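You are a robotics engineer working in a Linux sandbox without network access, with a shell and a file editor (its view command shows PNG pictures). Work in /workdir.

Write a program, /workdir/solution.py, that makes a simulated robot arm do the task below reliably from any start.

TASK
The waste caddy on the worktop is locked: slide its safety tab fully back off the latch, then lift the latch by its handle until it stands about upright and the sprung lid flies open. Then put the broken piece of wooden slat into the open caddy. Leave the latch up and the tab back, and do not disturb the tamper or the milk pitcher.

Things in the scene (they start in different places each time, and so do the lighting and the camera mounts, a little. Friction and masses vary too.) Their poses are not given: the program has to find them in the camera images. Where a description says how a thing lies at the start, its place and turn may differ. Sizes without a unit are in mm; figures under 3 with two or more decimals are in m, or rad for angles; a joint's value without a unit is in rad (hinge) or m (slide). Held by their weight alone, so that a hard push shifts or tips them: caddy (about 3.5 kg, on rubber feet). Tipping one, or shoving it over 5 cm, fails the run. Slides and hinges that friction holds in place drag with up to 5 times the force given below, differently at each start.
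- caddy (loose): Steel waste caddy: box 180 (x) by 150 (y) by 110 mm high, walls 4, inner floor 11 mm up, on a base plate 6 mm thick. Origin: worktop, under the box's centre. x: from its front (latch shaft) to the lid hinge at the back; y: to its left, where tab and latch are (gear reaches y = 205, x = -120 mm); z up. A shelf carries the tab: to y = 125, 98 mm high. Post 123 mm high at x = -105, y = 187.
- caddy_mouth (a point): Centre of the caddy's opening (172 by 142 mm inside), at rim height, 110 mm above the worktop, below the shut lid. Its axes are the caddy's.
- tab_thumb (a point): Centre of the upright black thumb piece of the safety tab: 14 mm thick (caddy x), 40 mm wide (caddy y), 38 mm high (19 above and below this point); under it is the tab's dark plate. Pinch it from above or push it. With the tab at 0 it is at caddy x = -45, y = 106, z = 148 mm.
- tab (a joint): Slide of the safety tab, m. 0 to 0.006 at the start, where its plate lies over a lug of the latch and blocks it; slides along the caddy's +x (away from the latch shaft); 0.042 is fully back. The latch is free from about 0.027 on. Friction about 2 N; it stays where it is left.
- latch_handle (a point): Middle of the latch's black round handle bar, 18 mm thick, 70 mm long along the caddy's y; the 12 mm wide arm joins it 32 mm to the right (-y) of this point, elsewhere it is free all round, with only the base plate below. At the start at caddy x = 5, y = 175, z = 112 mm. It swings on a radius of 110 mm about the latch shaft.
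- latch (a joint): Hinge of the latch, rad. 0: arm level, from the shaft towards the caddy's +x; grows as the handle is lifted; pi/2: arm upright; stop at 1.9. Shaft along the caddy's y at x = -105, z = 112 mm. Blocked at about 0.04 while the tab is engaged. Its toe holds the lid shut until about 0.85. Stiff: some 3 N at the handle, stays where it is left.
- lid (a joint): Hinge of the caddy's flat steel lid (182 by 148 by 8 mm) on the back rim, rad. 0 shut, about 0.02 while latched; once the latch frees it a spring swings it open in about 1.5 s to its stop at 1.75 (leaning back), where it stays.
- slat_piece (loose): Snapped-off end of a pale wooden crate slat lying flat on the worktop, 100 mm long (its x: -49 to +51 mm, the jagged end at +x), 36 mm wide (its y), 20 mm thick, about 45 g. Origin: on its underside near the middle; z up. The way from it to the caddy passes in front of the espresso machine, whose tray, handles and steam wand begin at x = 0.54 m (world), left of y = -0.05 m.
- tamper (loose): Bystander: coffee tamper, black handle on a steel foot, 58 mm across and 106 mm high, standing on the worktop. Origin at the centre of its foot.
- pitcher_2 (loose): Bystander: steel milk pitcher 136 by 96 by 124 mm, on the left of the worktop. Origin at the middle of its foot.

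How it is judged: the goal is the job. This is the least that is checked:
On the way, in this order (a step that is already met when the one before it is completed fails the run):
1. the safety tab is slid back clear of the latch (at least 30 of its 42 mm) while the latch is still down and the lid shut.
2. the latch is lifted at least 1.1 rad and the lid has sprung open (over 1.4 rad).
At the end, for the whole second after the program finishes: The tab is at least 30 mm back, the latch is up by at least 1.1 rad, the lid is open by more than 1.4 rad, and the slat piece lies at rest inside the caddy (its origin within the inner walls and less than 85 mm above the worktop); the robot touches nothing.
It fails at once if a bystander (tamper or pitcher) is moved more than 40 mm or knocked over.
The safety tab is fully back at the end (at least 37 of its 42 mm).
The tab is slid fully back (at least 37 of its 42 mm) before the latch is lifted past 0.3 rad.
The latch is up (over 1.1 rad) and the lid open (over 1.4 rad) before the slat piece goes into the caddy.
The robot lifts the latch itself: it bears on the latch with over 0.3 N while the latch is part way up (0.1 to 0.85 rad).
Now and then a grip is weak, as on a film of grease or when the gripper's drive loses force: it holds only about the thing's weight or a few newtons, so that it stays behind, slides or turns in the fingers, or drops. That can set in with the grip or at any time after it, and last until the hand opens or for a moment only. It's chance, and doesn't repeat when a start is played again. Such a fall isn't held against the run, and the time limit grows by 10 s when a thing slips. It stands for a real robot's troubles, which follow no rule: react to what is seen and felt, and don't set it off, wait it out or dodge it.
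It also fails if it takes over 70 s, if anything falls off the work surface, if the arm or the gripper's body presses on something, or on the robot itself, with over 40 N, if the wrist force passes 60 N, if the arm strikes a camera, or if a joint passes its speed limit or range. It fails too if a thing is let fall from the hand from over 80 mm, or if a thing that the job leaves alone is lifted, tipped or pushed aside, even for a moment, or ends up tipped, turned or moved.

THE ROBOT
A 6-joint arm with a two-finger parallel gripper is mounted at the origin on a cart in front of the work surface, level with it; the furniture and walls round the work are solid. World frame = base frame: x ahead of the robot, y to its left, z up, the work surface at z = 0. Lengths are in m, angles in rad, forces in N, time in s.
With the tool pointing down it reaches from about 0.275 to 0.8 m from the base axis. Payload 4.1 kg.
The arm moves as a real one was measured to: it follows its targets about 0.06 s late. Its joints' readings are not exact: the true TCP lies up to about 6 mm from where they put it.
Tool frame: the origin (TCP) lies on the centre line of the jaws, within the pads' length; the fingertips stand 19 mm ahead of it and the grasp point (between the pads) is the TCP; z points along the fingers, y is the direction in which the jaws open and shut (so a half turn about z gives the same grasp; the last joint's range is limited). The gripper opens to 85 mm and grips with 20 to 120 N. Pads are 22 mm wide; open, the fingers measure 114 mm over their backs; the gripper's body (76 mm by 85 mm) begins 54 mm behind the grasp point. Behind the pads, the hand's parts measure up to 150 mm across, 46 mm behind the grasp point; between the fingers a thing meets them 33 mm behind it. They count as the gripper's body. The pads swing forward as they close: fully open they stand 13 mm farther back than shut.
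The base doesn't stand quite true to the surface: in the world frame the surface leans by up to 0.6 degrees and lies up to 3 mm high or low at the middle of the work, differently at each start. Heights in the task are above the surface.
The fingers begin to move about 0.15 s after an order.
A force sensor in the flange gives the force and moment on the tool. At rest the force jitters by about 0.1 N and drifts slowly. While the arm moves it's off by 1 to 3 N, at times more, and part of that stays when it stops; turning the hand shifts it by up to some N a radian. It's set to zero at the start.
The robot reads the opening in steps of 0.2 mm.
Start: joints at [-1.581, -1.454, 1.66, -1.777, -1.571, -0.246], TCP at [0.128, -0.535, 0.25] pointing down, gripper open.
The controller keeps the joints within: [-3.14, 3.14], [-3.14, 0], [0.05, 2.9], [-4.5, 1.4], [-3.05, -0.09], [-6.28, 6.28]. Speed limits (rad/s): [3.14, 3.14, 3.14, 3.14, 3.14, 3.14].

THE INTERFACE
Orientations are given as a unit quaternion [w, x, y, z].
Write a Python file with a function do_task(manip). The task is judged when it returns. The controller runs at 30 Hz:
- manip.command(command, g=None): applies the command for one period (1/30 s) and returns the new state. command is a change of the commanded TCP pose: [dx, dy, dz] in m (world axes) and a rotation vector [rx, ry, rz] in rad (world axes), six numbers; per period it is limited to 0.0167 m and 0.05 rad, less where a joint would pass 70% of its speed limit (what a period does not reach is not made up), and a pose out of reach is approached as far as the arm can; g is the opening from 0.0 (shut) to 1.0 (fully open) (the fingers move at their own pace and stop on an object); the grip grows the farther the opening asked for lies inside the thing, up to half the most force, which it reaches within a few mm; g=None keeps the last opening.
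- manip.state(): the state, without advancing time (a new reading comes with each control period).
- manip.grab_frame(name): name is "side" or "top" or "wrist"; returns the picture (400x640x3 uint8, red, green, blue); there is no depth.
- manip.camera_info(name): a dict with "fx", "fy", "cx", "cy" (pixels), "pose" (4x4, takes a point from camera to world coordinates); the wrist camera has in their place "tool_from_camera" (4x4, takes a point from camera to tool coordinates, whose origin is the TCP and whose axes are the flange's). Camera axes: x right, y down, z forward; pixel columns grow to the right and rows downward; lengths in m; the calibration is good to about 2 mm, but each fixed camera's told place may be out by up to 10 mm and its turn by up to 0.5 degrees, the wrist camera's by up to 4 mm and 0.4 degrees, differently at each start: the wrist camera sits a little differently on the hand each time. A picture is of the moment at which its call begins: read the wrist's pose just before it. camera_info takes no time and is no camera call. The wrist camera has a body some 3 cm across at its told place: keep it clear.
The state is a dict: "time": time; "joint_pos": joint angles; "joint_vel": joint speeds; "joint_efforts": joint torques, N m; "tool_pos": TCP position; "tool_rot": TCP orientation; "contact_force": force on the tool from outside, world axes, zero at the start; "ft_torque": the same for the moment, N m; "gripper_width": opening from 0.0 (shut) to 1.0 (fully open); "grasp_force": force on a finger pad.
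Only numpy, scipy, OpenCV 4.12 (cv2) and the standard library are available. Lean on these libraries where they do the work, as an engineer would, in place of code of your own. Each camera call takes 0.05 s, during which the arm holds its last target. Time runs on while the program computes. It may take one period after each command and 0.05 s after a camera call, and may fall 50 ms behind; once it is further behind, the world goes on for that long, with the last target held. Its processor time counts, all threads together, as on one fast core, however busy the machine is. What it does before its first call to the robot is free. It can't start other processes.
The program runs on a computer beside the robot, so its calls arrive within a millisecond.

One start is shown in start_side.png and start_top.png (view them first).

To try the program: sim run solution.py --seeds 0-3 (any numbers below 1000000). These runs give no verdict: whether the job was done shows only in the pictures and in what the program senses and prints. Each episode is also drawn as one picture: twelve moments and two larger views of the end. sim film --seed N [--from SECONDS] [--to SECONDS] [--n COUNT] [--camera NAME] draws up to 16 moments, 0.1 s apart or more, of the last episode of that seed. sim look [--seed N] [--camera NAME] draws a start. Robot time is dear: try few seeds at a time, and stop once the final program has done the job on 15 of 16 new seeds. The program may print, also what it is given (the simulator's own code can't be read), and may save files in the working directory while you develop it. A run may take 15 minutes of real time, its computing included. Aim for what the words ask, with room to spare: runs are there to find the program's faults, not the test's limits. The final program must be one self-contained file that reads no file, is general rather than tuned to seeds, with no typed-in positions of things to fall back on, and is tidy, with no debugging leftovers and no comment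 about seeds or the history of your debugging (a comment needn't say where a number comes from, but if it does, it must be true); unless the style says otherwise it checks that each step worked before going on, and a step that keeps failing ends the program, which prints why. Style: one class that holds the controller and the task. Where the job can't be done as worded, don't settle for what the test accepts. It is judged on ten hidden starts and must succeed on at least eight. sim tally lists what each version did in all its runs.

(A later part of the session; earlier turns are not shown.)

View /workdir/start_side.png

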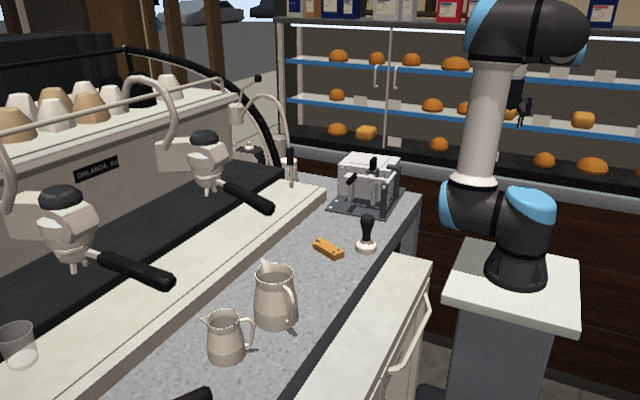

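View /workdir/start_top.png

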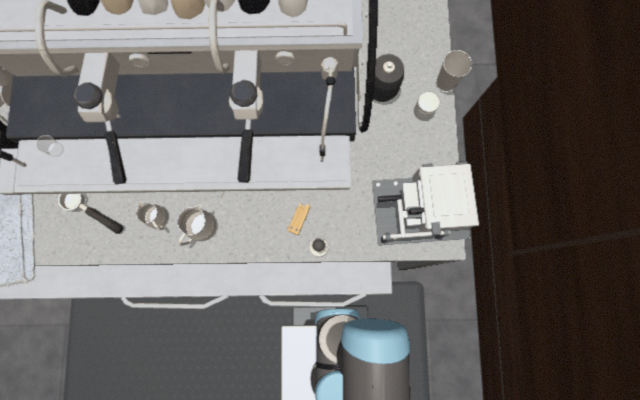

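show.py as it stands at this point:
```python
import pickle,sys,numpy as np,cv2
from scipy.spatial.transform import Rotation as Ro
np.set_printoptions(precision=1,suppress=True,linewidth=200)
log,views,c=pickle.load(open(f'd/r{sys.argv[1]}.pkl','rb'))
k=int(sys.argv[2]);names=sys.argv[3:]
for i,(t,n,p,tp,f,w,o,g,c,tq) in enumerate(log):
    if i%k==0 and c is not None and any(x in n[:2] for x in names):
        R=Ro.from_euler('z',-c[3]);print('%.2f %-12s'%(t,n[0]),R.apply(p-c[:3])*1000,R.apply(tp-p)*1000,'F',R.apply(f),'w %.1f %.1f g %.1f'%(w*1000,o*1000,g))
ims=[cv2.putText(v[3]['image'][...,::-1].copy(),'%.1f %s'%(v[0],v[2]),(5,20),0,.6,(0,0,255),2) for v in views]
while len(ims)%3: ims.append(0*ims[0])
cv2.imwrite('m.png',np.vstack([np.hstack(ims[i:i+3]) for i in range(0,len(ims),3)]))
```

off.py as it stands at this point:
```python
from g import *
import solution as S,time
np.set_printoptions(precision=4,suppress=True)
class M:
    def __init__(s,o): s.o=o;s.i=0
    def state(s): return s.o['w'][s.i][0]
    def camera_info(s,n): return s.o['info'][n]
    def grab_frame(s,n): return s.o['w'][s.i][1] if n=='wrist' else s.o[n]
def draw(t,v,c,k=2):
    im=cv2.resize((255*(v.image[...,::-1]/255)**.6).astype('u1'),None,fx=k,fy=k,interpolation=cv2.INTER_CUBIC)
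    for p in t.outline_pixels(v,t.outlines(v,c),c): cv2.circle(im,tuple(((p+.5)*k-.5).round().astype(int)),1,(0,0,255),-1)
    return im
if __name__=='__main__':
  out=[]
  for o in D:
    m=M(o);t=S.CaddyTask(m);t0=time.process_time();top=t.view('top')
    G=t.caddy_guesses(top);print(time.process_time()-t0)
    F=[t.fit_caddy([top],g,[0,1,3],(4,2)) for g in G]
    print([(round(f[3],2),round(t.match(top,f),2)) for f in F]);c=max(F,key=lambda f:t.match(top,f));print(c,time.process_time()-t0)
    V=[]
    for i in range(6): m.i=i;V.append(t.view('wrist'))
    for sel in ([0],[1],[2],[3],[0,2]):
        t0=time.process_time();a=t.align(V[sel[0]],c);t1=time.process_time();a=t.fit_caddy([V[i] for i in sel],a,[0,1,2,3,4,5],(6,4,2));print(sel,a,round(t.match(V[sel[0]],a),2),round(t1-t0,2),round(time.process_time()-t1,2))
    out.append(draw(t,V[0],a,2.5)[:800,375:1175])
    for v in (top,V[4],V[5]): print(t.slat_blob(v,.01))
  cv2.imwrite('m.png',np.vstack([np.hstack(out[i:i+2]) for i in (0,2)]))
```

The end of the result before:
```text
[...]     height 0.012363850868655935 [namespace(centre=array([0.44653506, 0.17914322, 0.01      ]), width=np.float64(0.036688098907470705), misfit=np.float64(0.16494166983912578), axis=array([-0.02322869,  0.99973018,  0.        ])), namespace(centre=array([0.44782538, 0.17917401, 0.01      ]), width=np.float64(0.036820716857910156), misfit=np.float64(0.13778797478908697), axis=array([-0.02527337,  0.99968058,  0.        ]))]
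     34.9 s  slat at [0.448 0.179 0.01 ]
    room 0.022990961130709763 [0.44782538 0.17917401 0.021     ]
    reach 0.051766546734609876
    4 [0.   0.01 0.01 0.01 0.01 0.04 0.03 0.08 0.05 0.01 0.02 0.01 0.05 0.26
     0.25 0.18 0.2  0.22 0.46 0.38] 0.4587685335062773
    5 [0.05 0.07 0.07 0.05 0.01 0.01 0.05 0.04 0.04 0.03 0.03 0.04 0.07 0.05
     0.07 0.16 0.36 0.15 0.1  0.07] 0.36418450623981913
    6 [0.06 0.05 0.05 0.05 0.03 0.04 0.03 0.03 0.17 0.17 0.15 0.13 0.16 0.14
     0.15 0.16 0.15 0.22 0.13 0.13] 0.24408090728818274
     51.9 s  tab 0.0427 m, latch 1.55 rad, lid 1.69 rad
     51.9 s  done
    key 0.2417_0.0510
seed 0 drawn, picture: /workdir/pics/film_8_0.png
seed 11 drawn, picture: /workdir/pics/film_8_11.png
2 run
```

```bash
cd /workdir; python3 show.py 0.2417_0.0510 5 drag_slat touch_down pinch carry_slat lower_slat | awk '$1>24' | cut -c1-130
```

View /workdir/m.png

View /workdir/pics/film_8_11.png

```text
24.34 move         [-77.  540.2 299.6] [-0.1  0.8  0.1] F [-0.2  0.1 -0.3] w 85.0 14.0 g 0.0
24.51 move         [-76.  535.1 298.9] [-0.3  1.8  0.2] F [-0.3  0.8  0.6] w 66.0 14.0 g 0.0
24.68 move         [-74.5 527.3 297.7] [-0.5  2.5  0.3] F [-1.5  0.2 -0.1] w 41.2 14.0 g 0.0
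24.84 move         [-72.7 517.5 296.3] [-0.5  2.9  0.4] F [-1.9 -0.2 -0. ] w 15.3 14.0 g 0.0
25.01 move         [-70.7 506.9 294.8] [-0.6  3.1  0.4] F [-2.2 -0.2 -0.6] w 14.0 14.0 g 0.0
25.18 move         [-68.6 496.2 293.3] [-0.6  3.   0.4] F [-1.2  0.2 -0.5] w 14.0 14.0 g 0.0
25.34 move         [-66.8 486.4 291.9] [-0.5  2.6  0.4] F [-2.2  0.4 -1. ] w 14.0 14.0 g 0.0
25.51 move         [-65.3 478.6 290.7] [-0.4  2.   0.3] F [-2.8  0.5 -0.6] w 14.0 14.0 g 0.0
25.68 move         [-64.3 473.5 290. ] [-0.3  1.1  0.1] F [-2.2  2.5 -0.9] w 14.0 14.0 g 0.0
25.84 move         [-64.1 472.2 289. ] [-0.   0.1  0.7] F [-2.   1.9 -0.2] w 14.0 14.0 g 0.0
26.01 move         [-64.1 472.2 266. ] [0.2 0.1 9.5] F [-2.3  1.4 -0.2] w 14.0 14.0 g 0.0
26.18 move         [-64.1 472.2 222.5] [ 0.2  0.1 13.7] F [-1.3  2.   0.6] w 14.0 14.0 g 0.0
26.34 move         [-64.1 472.2 174.4] [ 0.   0.  13.4] F [-1.3  1.5 -0.7] w 14.0 14.0 g 0.0
26.51 move         [-64.1 472.2 137.2] [-0.2 -0.   8.5] F [-1.3  1.6 -0.8] w 14.0 14.0 g 0.0
27.01 probe        [-64.1 472.2 112.9] [0.  0.  3.9] F [0.1 0.5 0.1] w 14.0 14.0 g 0.0
27.18 probe        [-64.1 472.2  99.8] [0.  0.  3.7] F [0.8 0.1 0. ] w 14.0 14.0 g 0.0
27.34 probe        [-64.1 472.2  86.7] [-0.   0.   3.7] F [-0.1 -0.  -0.3] w 14.0 14.0 g 0.0
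27.51 probe        [-64.1 472.2  73.6] [-0.   0.   3.7] F [-0.4 -0.4  0. ] w 14.0 14.0 g 0.0
27.68 probe        [-64.1 472.2  60.6] [-0.   0.   3.7] F [ 0.2 -0.3  0.1] w 14.0 14.0 g 0.0
28.01 probe        [-64.1 472.2  56.8] [0.  0.  0.6] F [0.2 0.1 0. ] w 14.0 14.0 g 0.0
28.18 probe        [-64.1 472.2  54.8] [-0.   0.   0.6] F [ 0.  -0.1  0.2] w 14.0 14.0 g 0.0
28.34 probe        [-64.1 472.2  52.8] [-0.   0.   0.5] F [-0.1  0.1 -0. ] w 14.0 14.0 g 0.0
28.51 probe        [-64.1 472.2  50.8] [0.  0.  0.6] F [-0.5  0.4 -0. ] w 14.0 14.0 g 0.0
28.68 probe        [-64.1 472.2  48.9] [-0.   0.   0.5] F [-0.1 -0.  -0.1] w 14.0 14.0 g 0.0
28.84 probe        [-64.1 472.2  46.9] [-0.   0.   0.5] F [ 0.  -0.4  0.4] w 14.0 14.0 g 0.0
29.01 probe        [-64.1 472.2  44.9] [-0.   0.   0.5] F [-0.3 -0.2  0.1] w 14.0 14.0 g 0.0
29.18 probe        [-64.1 472.2  43. ] [-0.   0.   0.5] F [-0.1 -0.3 -0.2] w 14.0 14.0 g 0.0
29.34 drag_slat    [-64.  472.2  42.4] [0.1 0.  0. ] F [-1.  -0.4  3.6] w 14.0 14.0 g 1.6
29.51 drag_slat    [-64.  472.2  42.2] [0.2 0.1 0.2] F [-0.4 -0.3  3.2] w 14.0 14.0 g 1.5
29.68 drag_slat    [-68.1 471.9  42.1] [2.2 0.2 0.3] F [ 0.6 -0.2  2.2] w 14.0 14.0 g 1.4
29.84 drag_slat    [-74.9 471.3  41.9] [2.2 0.2 0.3] F [1.4 0.2 3.6] w 14.0 14.0 g 1.8
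30.01 drag_slat    [-81.7 470.7  41.8] [2.3 0.2 0.4] F [1.2 0.3 4. ] w 14.0 14.0 g 2.0
30.18 drag_slat    [-88.5 470.1  41.7] [2.3 0.2 0.4] F [1.1 0.2 4. ] w 14.0 14.0 g 2.2
30.34 drag_slat    [-95.3 469.5  41.6] [2.4 0.2 0.5] F [ 1.2 -0.5  4.6] w 14.0 14.0 g 2.4
30.51 drag_slat    [-102.1  468.9   41.6] [2.4 0.3 0.5] F [1.1 0.4 4.3] w 14.0 14.0 g 2.5
30.68 drag_slat    [-108.9  468.4   41.5] [2.4 0.3 0.5] F [ 1.1 -0.1  5.2] w 14.0 14.0 g 2.6
35.11 move         [-120.1  521.1  297.5] [-0.8  7.2  1. ] F [ 2.5 -0.   0.8] w 83.6 56.0 g 0.0
35.27 move         [-116.9  489.7  293. ] [-1.   9.2  1.3] F [ 2.4 -1.8  0.6] w 61.2 56.0 g 0.0
35.44 move         [-114.6  468.4  289.9] [-0.4  3.8  0.5] F [ 2.  -3.8 -0.6] w 56.0 56.0 g 0.0
35.61 move         [-114.6  467.6  280.1] [ 0.2 -0.1  5.5] F [ 2. -2.  1.] w 56.0 56.0 g 0.0
35.77 move         [-114.6  467.6  246.7] [ 0.2  0.1 11.4] F [ 2.  -2.8  2. ] w 56.0 56.0 g 0.0
35.94 move         [-114.6  467.6  200.7] [ 0.1  0.1 13.8] F [ 2.  -2.8  1.2] w 56.0 56.0 g 0.0
36.11 move         [-114.6  467.6  153.5] [ 0.  0. 13.] F [ 1.7 -3.6  0.2] w 56.0 56.0 g 0.0
36.27 move         [-114.6  467.6  116.6] [-0.2 -0.   8.8] F [ 2.7 -2.  -0.8] w 56.0 56.0 g 0.0
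36.44 move         [-114.6  467.6  101.8] [-0.4 -0.1  1.3] F [ 2.  -2.1 -1.4] w 56.0 56.0 g 0.0
36.77 probe        [-114.6  467.6   91.3] [0.1 0.1 3.9] F [ 0.  -0.8 -0.1] w 56.0 56.0 g 0.0
36.94 probe        [-114.6  467.6   78.3] [-0.   0.   3.7] F [-0.7 -0.2 -0.2] w 56.0 56.0 g 0.0
37.11 probe        [-114.6  467.6   65.2] [-0.   0.   3.7] F [-0.1 -0.3 -0.1] w 56.0 56.0 g 0.0
37.27 probe        [-114.6  467.6   52.1] [-0.   0.   3.7] F [-0.4  0.3 -0.4] w 56.0 56.0 g 0.0
37.44 probe        [-114.6  467.6   39. ] [-0.   0.   3.7] F [-0.   0.1 -0.1] w 56.0 56.0 g 0.0
37.77 probe        [-114.6  467.6   33. ] [0.  0.  0.5] F [-0.1 -0.4  0.4] w 56.0 56.0 g 0.0
37.94 probe        [-114.6  467.6   31. ] [-0.   0.   0.5] F [ 0.1 -0.8  0.2] w 56.0 56.0 g 0.0
38.11 probe        [-114.6  467.6   29.1] [-0.   0.   0.5] F [-0.4 -0.3 -0.1] w 56.0 56.0 g 0.0
38.27 probe        [-114.6  467.6   27.1] [-0.   0.   0.5] F [-0.3 -0.4 -0.4] w 56.0 56.0 g 0.0
38.44 probe        [-114.6  467.6   25.1] [-0.   0.   0.5] F [-0.2 -0.5 -0.1] w 56.0 56.0 g 0.0
38.61 probe        [-114.6  467.6   23.2] [-0.   0.   0.5] F [ 0.1 -0.5 -0. ] w 56.0 56.0 g 0.0
38.77 probe        [-114.6  467.6   21.2] [-0.   0.   0.5] F [-0.1 -0.3  0.4] w 56.0 56.0 g 0.0
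38.94 probe        [-114.6  467.6   19.2] [-0.   0.   0.5] F [ 0.1 -0.1  0.3] w 56.0 56.0 g 0.0
39.11 probe        [-114.6  467.6   17.3] [-0.   0.   0.5] F [ 0.2 -0.7  0.3] w 56.0 56.0 g 0.0
39.77 pinch        [-114.5  467.7   23.1] [-0.  0. -0.] F [-0. -0.  0.] w 56.0 47.2 g 0.0
39.94 pinch        [-114.5  467.7   23.1] [-0.  0. -0.] F [-0.   0.1 -0.2] w 46.6 43.0 g 0.0
40.11 pinch        [-114.5  467.7   23.1] [-0.  0. -0.] F [-0.  -0.2 -0.1] w 42.5 38.8 g 0.0
40.27 pinch        [-114.5  467.7   23.1] [-0.  0. -0.] F [-0.1 -0.1 -0. ] w 38.3 34.7 g 0.0
40.44 pinch        [-114.5  467.7   23.1] [0.1 0.1 0.2] F [0.3 0.  3.5] w 34.9 33.0 g 43.6
40.61 pinch        [-114.5  467.7   23.1] [0.2 0.1 0.2] F [-0.8 -0.1  4.5] w 34.6 33.0 g 60.1
40.77 pinch        [-114.5  467.7   23.1] [0.2 0.1 0.3] F [-0.6  0.1  4.6] w 34.6 33.0 g 60.1
40.94 pinch        [-114.5  467.7   23.1] [0.2 0.1 0.3] F [-0.5  0.3  4.8] w 34.6 33.0 g 60.1
41.11 move         [-114.5  467.7   24.1] [ 0.1  0.  -0.6] F [-0.1  0.3 -1.4] w 34.6 33.0 g 59.7
41.27 move         [-114.5  467.7   32.2] [-0.1 -0.  -2.9] F [-0.2  0.1 -0.6] w 34.6 33.0 g 59.7
41.44 move         [-114.5  467.7   41.1] [-0.   0.  -2.2] F [ 0.1  0.6 -0.6] w 34.6 33.0 g 59.7
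41.61 move         [-114.5  467.7   45.2] [-0.   0.  -1.6] F [ 0.1 -0.  -1.2] w 34.6 33.0 g 59.7
41.77 move         [-114.5  467.7   66.3] [-0.3 -0.  -8.2] F [-0.  -0.  -1.9] w 34.6 33.0 g 59.7
41.94 move         [-114.5  467.7  104.2] [ -0.1  -0.  -12.2] F [-0.1  0.4 -1.3] w 34.6 33.0 g 59.7
42.11 move         [-114.5  467.7  151.5] [ -0.    0.  -14.2] F [-0.2  0.9 -1.5] w 34.6 33.0 g 59.7
42.27 move         [-114.5  467.7  201.1] [  0.   0. -14.] F [ 0.2  1.1 -1.6] w 34.6 33.0 g 59.7
42.44 move         [-114.5  467.7  245.5] [  0.1   0.  -11.8] F [ 0.7  0.5 -0.1] w 34.6 33.0 g 59.7
42.61 move         [-114.5  467.7  277.5] [ 0.1  0.1 -7.4] F [-0.1 -0.7  0.2] w 34.6 33.0 g 59.7
42.77 move         [-114.5  467.7  289.8] [ 0.2  0.  -1.1] F [-0.1  0.2  0.9] w 34.6 33.0 g 59.7
42.94 move         [-113.   461.4  289.7] [-0.7  3.   0.1] F [-0.7  0.8 -0.1] w 34.6 33.0 g 59.7
43.11 move         [-108.7  443.7  289.6] [-1.5  6.1  0. ] F [-0.3  0.9 -1. ] w 34.6 33.0 g 59.7
43.27 move         [-102.   416.5  289.3] [-2.1  8.6  0. ] F [-0.9  1.1  0.6] w 34.6 33.0 g 59.7
43.44 move         [-93.4 381.6 288.9] [-2.6 10.7  0.1] F [-1.3  0.2 -1. ] w 34.6 33.0 g 59.7
43.61 move         [-83.4 340.7 288.5] [-3.  12.2  0.1] F [-1.1  0.1 -0.4] w 34.6 33.0 g 59.7
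43.77 move         [-72.4 295.6 288. ] [-3.2 13.2  0.1] F [-0.9 -0.4 -0.4] w 34.6 33.0 g 59.7
43.94 move         [-60.8 248.2 287.6] [-3.3 13.7  0.1] F [-0.8  0.2 -0.8] w 34.6 33.0 g 59.7
44.11 move         [-49.1 200.3 287.1] [-3.3 13.7  0.1] F [-0.5  0.8 -0.7] w 34.6 33.0 g 59.7
44.27 move         [-37.6 153.6 286.6] [-3.2 13.1  0.1] F [-0.2  0.5  0.5] w 34.6 33.0 g 59.7
44.44 move         [-26.9 110.  286.1] [-3.  12.1  0.1] F [-0.8  0.3 -0.5] w 34.6 33.0 g 59.7
44.61 move         [-17.5  71.3 285.7] [-2.6 10.5  0. ] F [-0.9  0.2  0.9] w 34.6 33.0 g 59.7
44.77 move         [ -9.6  39.2 285.4] [-2.1  8.4 -0. ] F [-0.3  0.1 -0.1] w 34.6 33.0 g 59.7
44.94 move         [ -3.8  15.6 285.2] [-1.5  5.8 -0.1] F [-0.1 -0.2 -0.7] w 34.6 33.0 g 59.7
45.11 move         [ -0.6   2.3 285. ] [-0.7  2.7 -0.1] F [-0.5  0.1 -0.2] w 34.6 33.0 g 59.7
45.27 hold         [  0.   0. 285.] [-0.1 -0.1 -0.2] F [-0.5  0.  -0.5] w 34.6 33.0 g 59.7
45.49 move         [  0.    0.1 278.8] [ 0.1 -0.1  4.1] F [-0.4  0.3  1.2] w 34.6 33.0 g 59.7
45.66 move         [  0.    0.5 248. ] [ 0.1 -0.2 10.8] F [0.4 0.6 0.9] w 34.6 33.0 g 59.7
45.83 move         [ -0.    1.1 206.9] [ 0.  -0.2 11.8] F [-0.5  0.2 -1.1] w 34.6 33.0 g 59.7
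45.99 move         [ -0.    1.6 172.7] [-0.1 -0.   8. ] F [ 0.3  1.2 -1.2] w 34.6 33.0 g 59.7
46.49 probe        [ -0.    1.8 148.7] [0.  0.  3.9] F [ 0.1  0.3 -0.3] w 34.6 33.0 g 59.7
46.66 probe        [ -0.    1.8 135.5] [-0.   0.   3.7] F [0.2 0.1 0.6] w 34.6 33.0 g 59.7
46.83 probe        [ -0.    1.8 122.2] [-0.   0.   3.7] F [-0.6  0.5 -0.5] w 34.6 33.0 g 59.7
46.99 probe        [ -0.    1.8 109. ] [-0.1  0.   3.7] F [-0.4 -0.1  0.1] w 34.6 33.0 g 59.7
47.16 probe        [-0.   1.8 95.7] [-0.1  0.   3.7] F [-0.1  0.9 -0.3] w 34.6 33.0 g 59.7
47.33 probe        [-0.   1.8 82.5] [-0.   0.1  3.7] F [-0.4 -0.1  0.3] w 34.6 33.0 g 59.7
47.49 probe        [-0.   1.8 69.2] [-0.1  0.   3.7] F [-0.7  1.3  0.2] w 34.6 33.0 g 59.7
47.66 probe        [-0.   1.8 56. ] [-0.   0.   3.7] F [ 0.4  0.7 -0.4] w 34.6 33.0 g 59.7
47.99 probe        [-0.   1.8 47.5] [-0.   0.1  0.3] F [-0.1  0.2  0. ] w 34.6 33.0 g 59.7
48.16 probe        [-0.   1.8 45.2] [-0.1  0.   0.6] F [-0.2  0.4 -0.4] w 34.6 33.0 g 59.7
48.33 probe        [-0.   1.8 42.9] [-0.   0.   0.6] F [-0.4 -0.   0.3] w 34.6 33.0 g 59.7
48.49 probe        [-0.   1.8 40.6] [-0.1  0.   0.6] F [-0.4  0.3  0.2] w 34.6 33.0 g 59.7
48.66 probe        [-0.   1.8 38.3] [-0.1  0.1  0.6] F [-0.2  0.2  0.2] w 34.6 33.0 g 59.7
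48.83 probe        [-0.   1.8 36. ] [-0.   0.1  0.6] F [-0.4 -0.2  0.1] w 34.6 33.0 g 59.7
48.99 move         [ 0.   1.7 36. ] [ 0.1 -0.  -0.1] F [-0.2 -0.1  0.8] w 34.6 33.0 g 59.9
```

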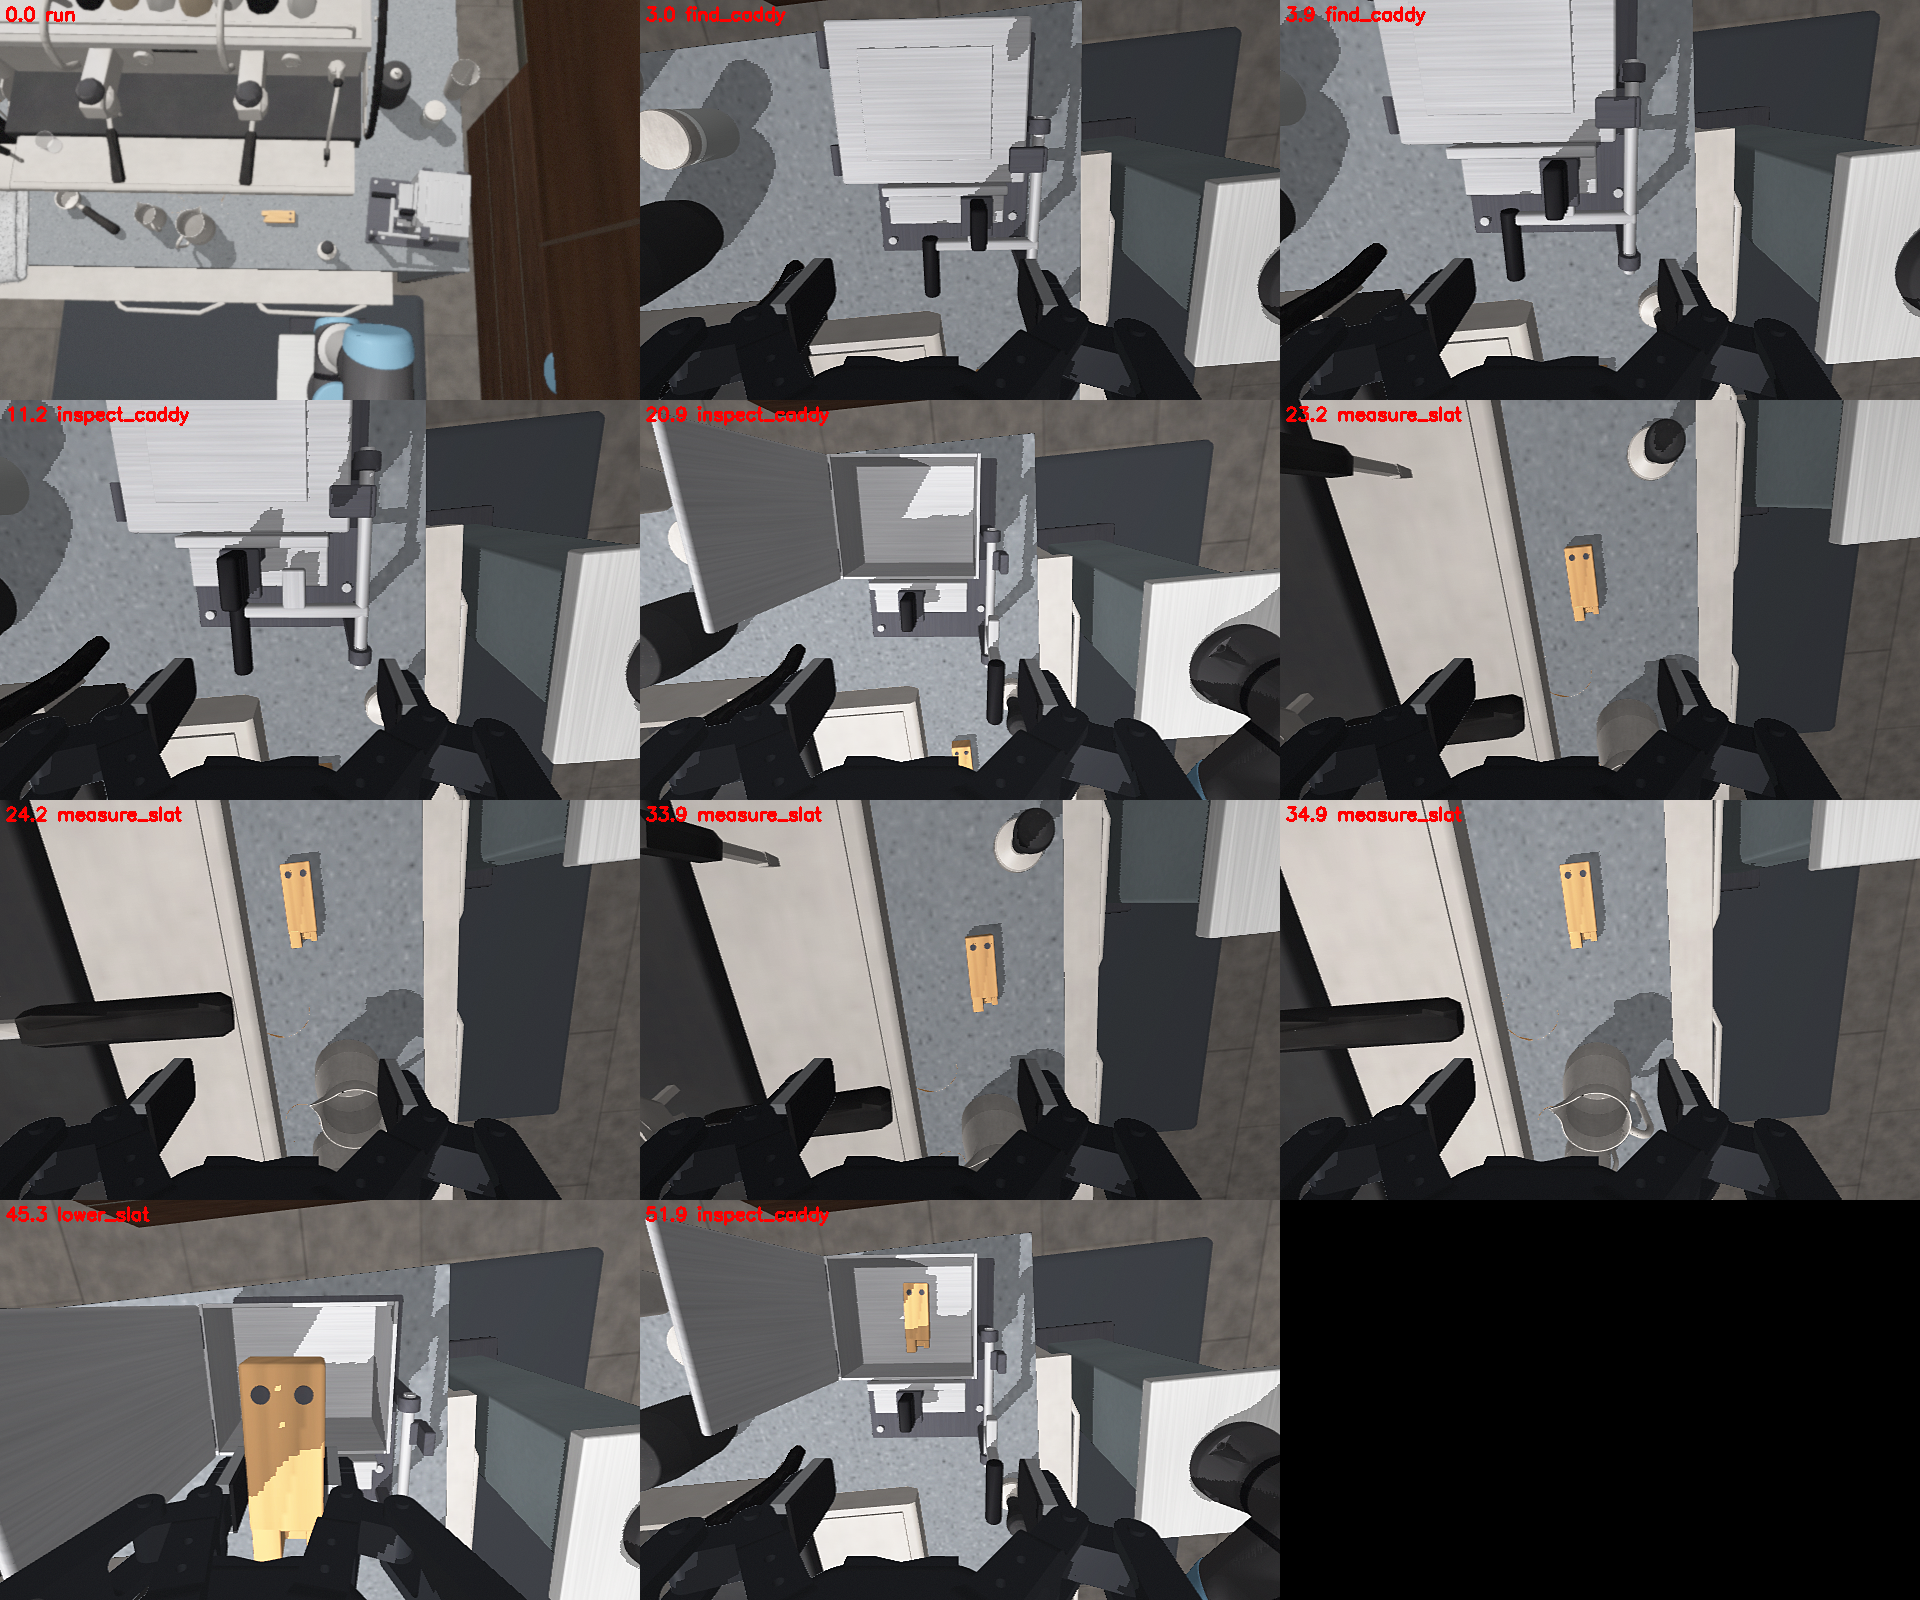

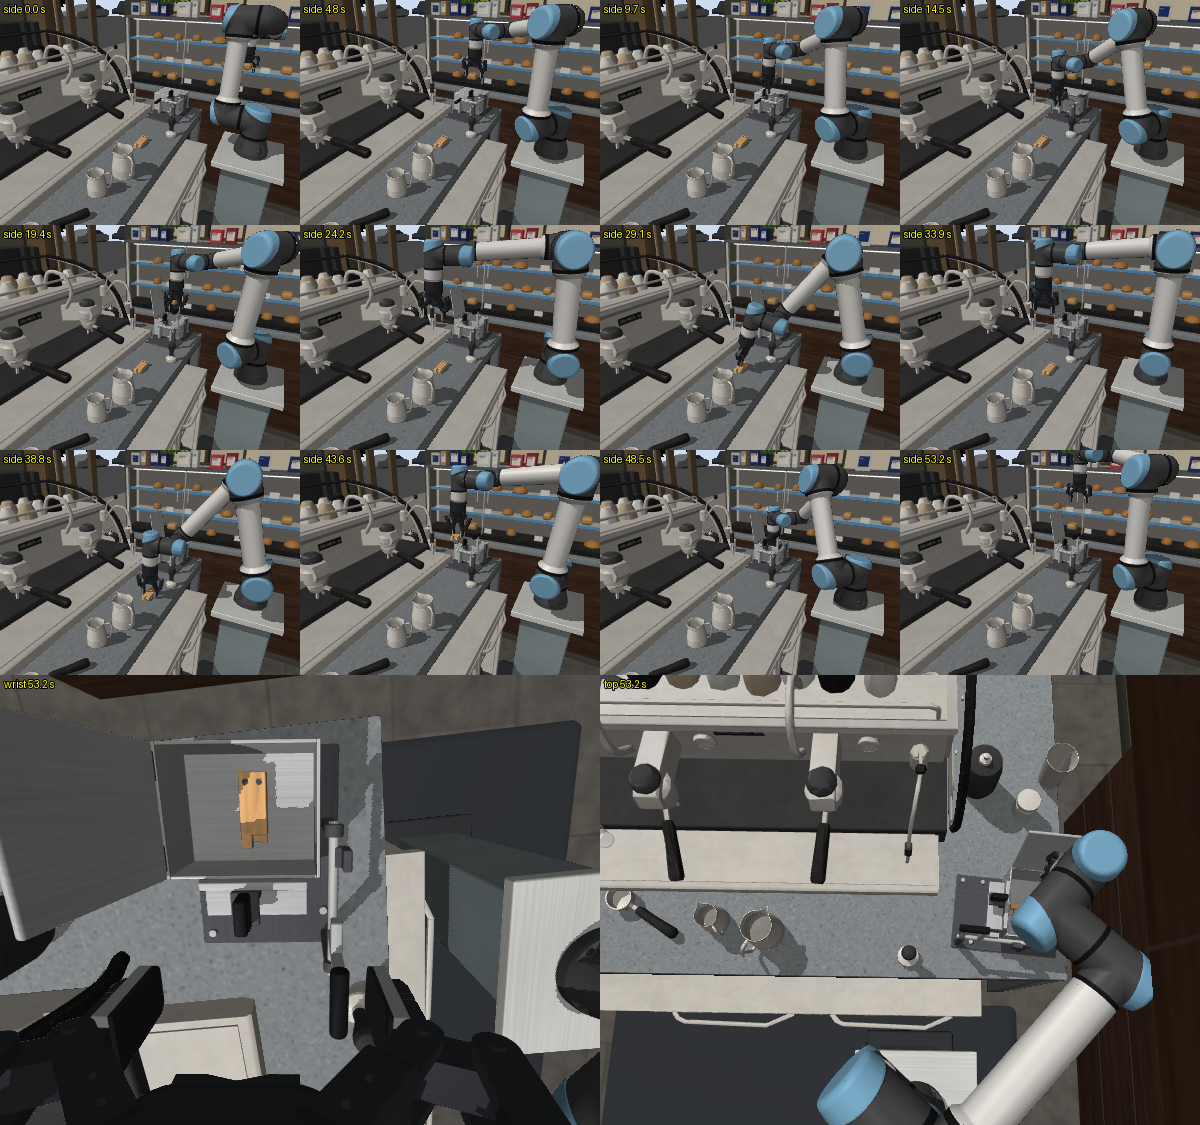

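```bash
cd /workdir; cat > lid.py <<'E'
from off import *
from types import SimpleNamespace
def load(key):
    log,views,c=pickle.load(open(key,'rb'));out=[]
    for tm,n,fn,d,i in views:
        v=SimpleNamespace(**d);v.light=np.log(cv2.cvtColor(v.image,cv2.COLOR_RGB2GRAY).astype('f4')+10);s=cv2.GaussianBlur(v.light,(0,0),.8);v.gradient=np.dstack([cv2.Sobel(s,-1,1,0),cv2.Sobel(s,-1,0,1)])/3
        out.append((fn,v,log[min(i,len(log)-1)][8] if i<len(log) else c))
    return out,c
if __name__=='__main__':
  t=S.CaddyTask(M(D[0]));ims=[]
  for k in ('0.2752_0.0523','0.2417_0.0510'):
    V,c=load(f'd/r{k}.pkl');v=V[-1][1];c[6]=1.75;ims.append(draw(t,v,c,2.5)[:850,:1000])
  cv2.imwrite('m.png',np.hstack(ims))
E
python3 lid.py
```

View /workdir/m.png

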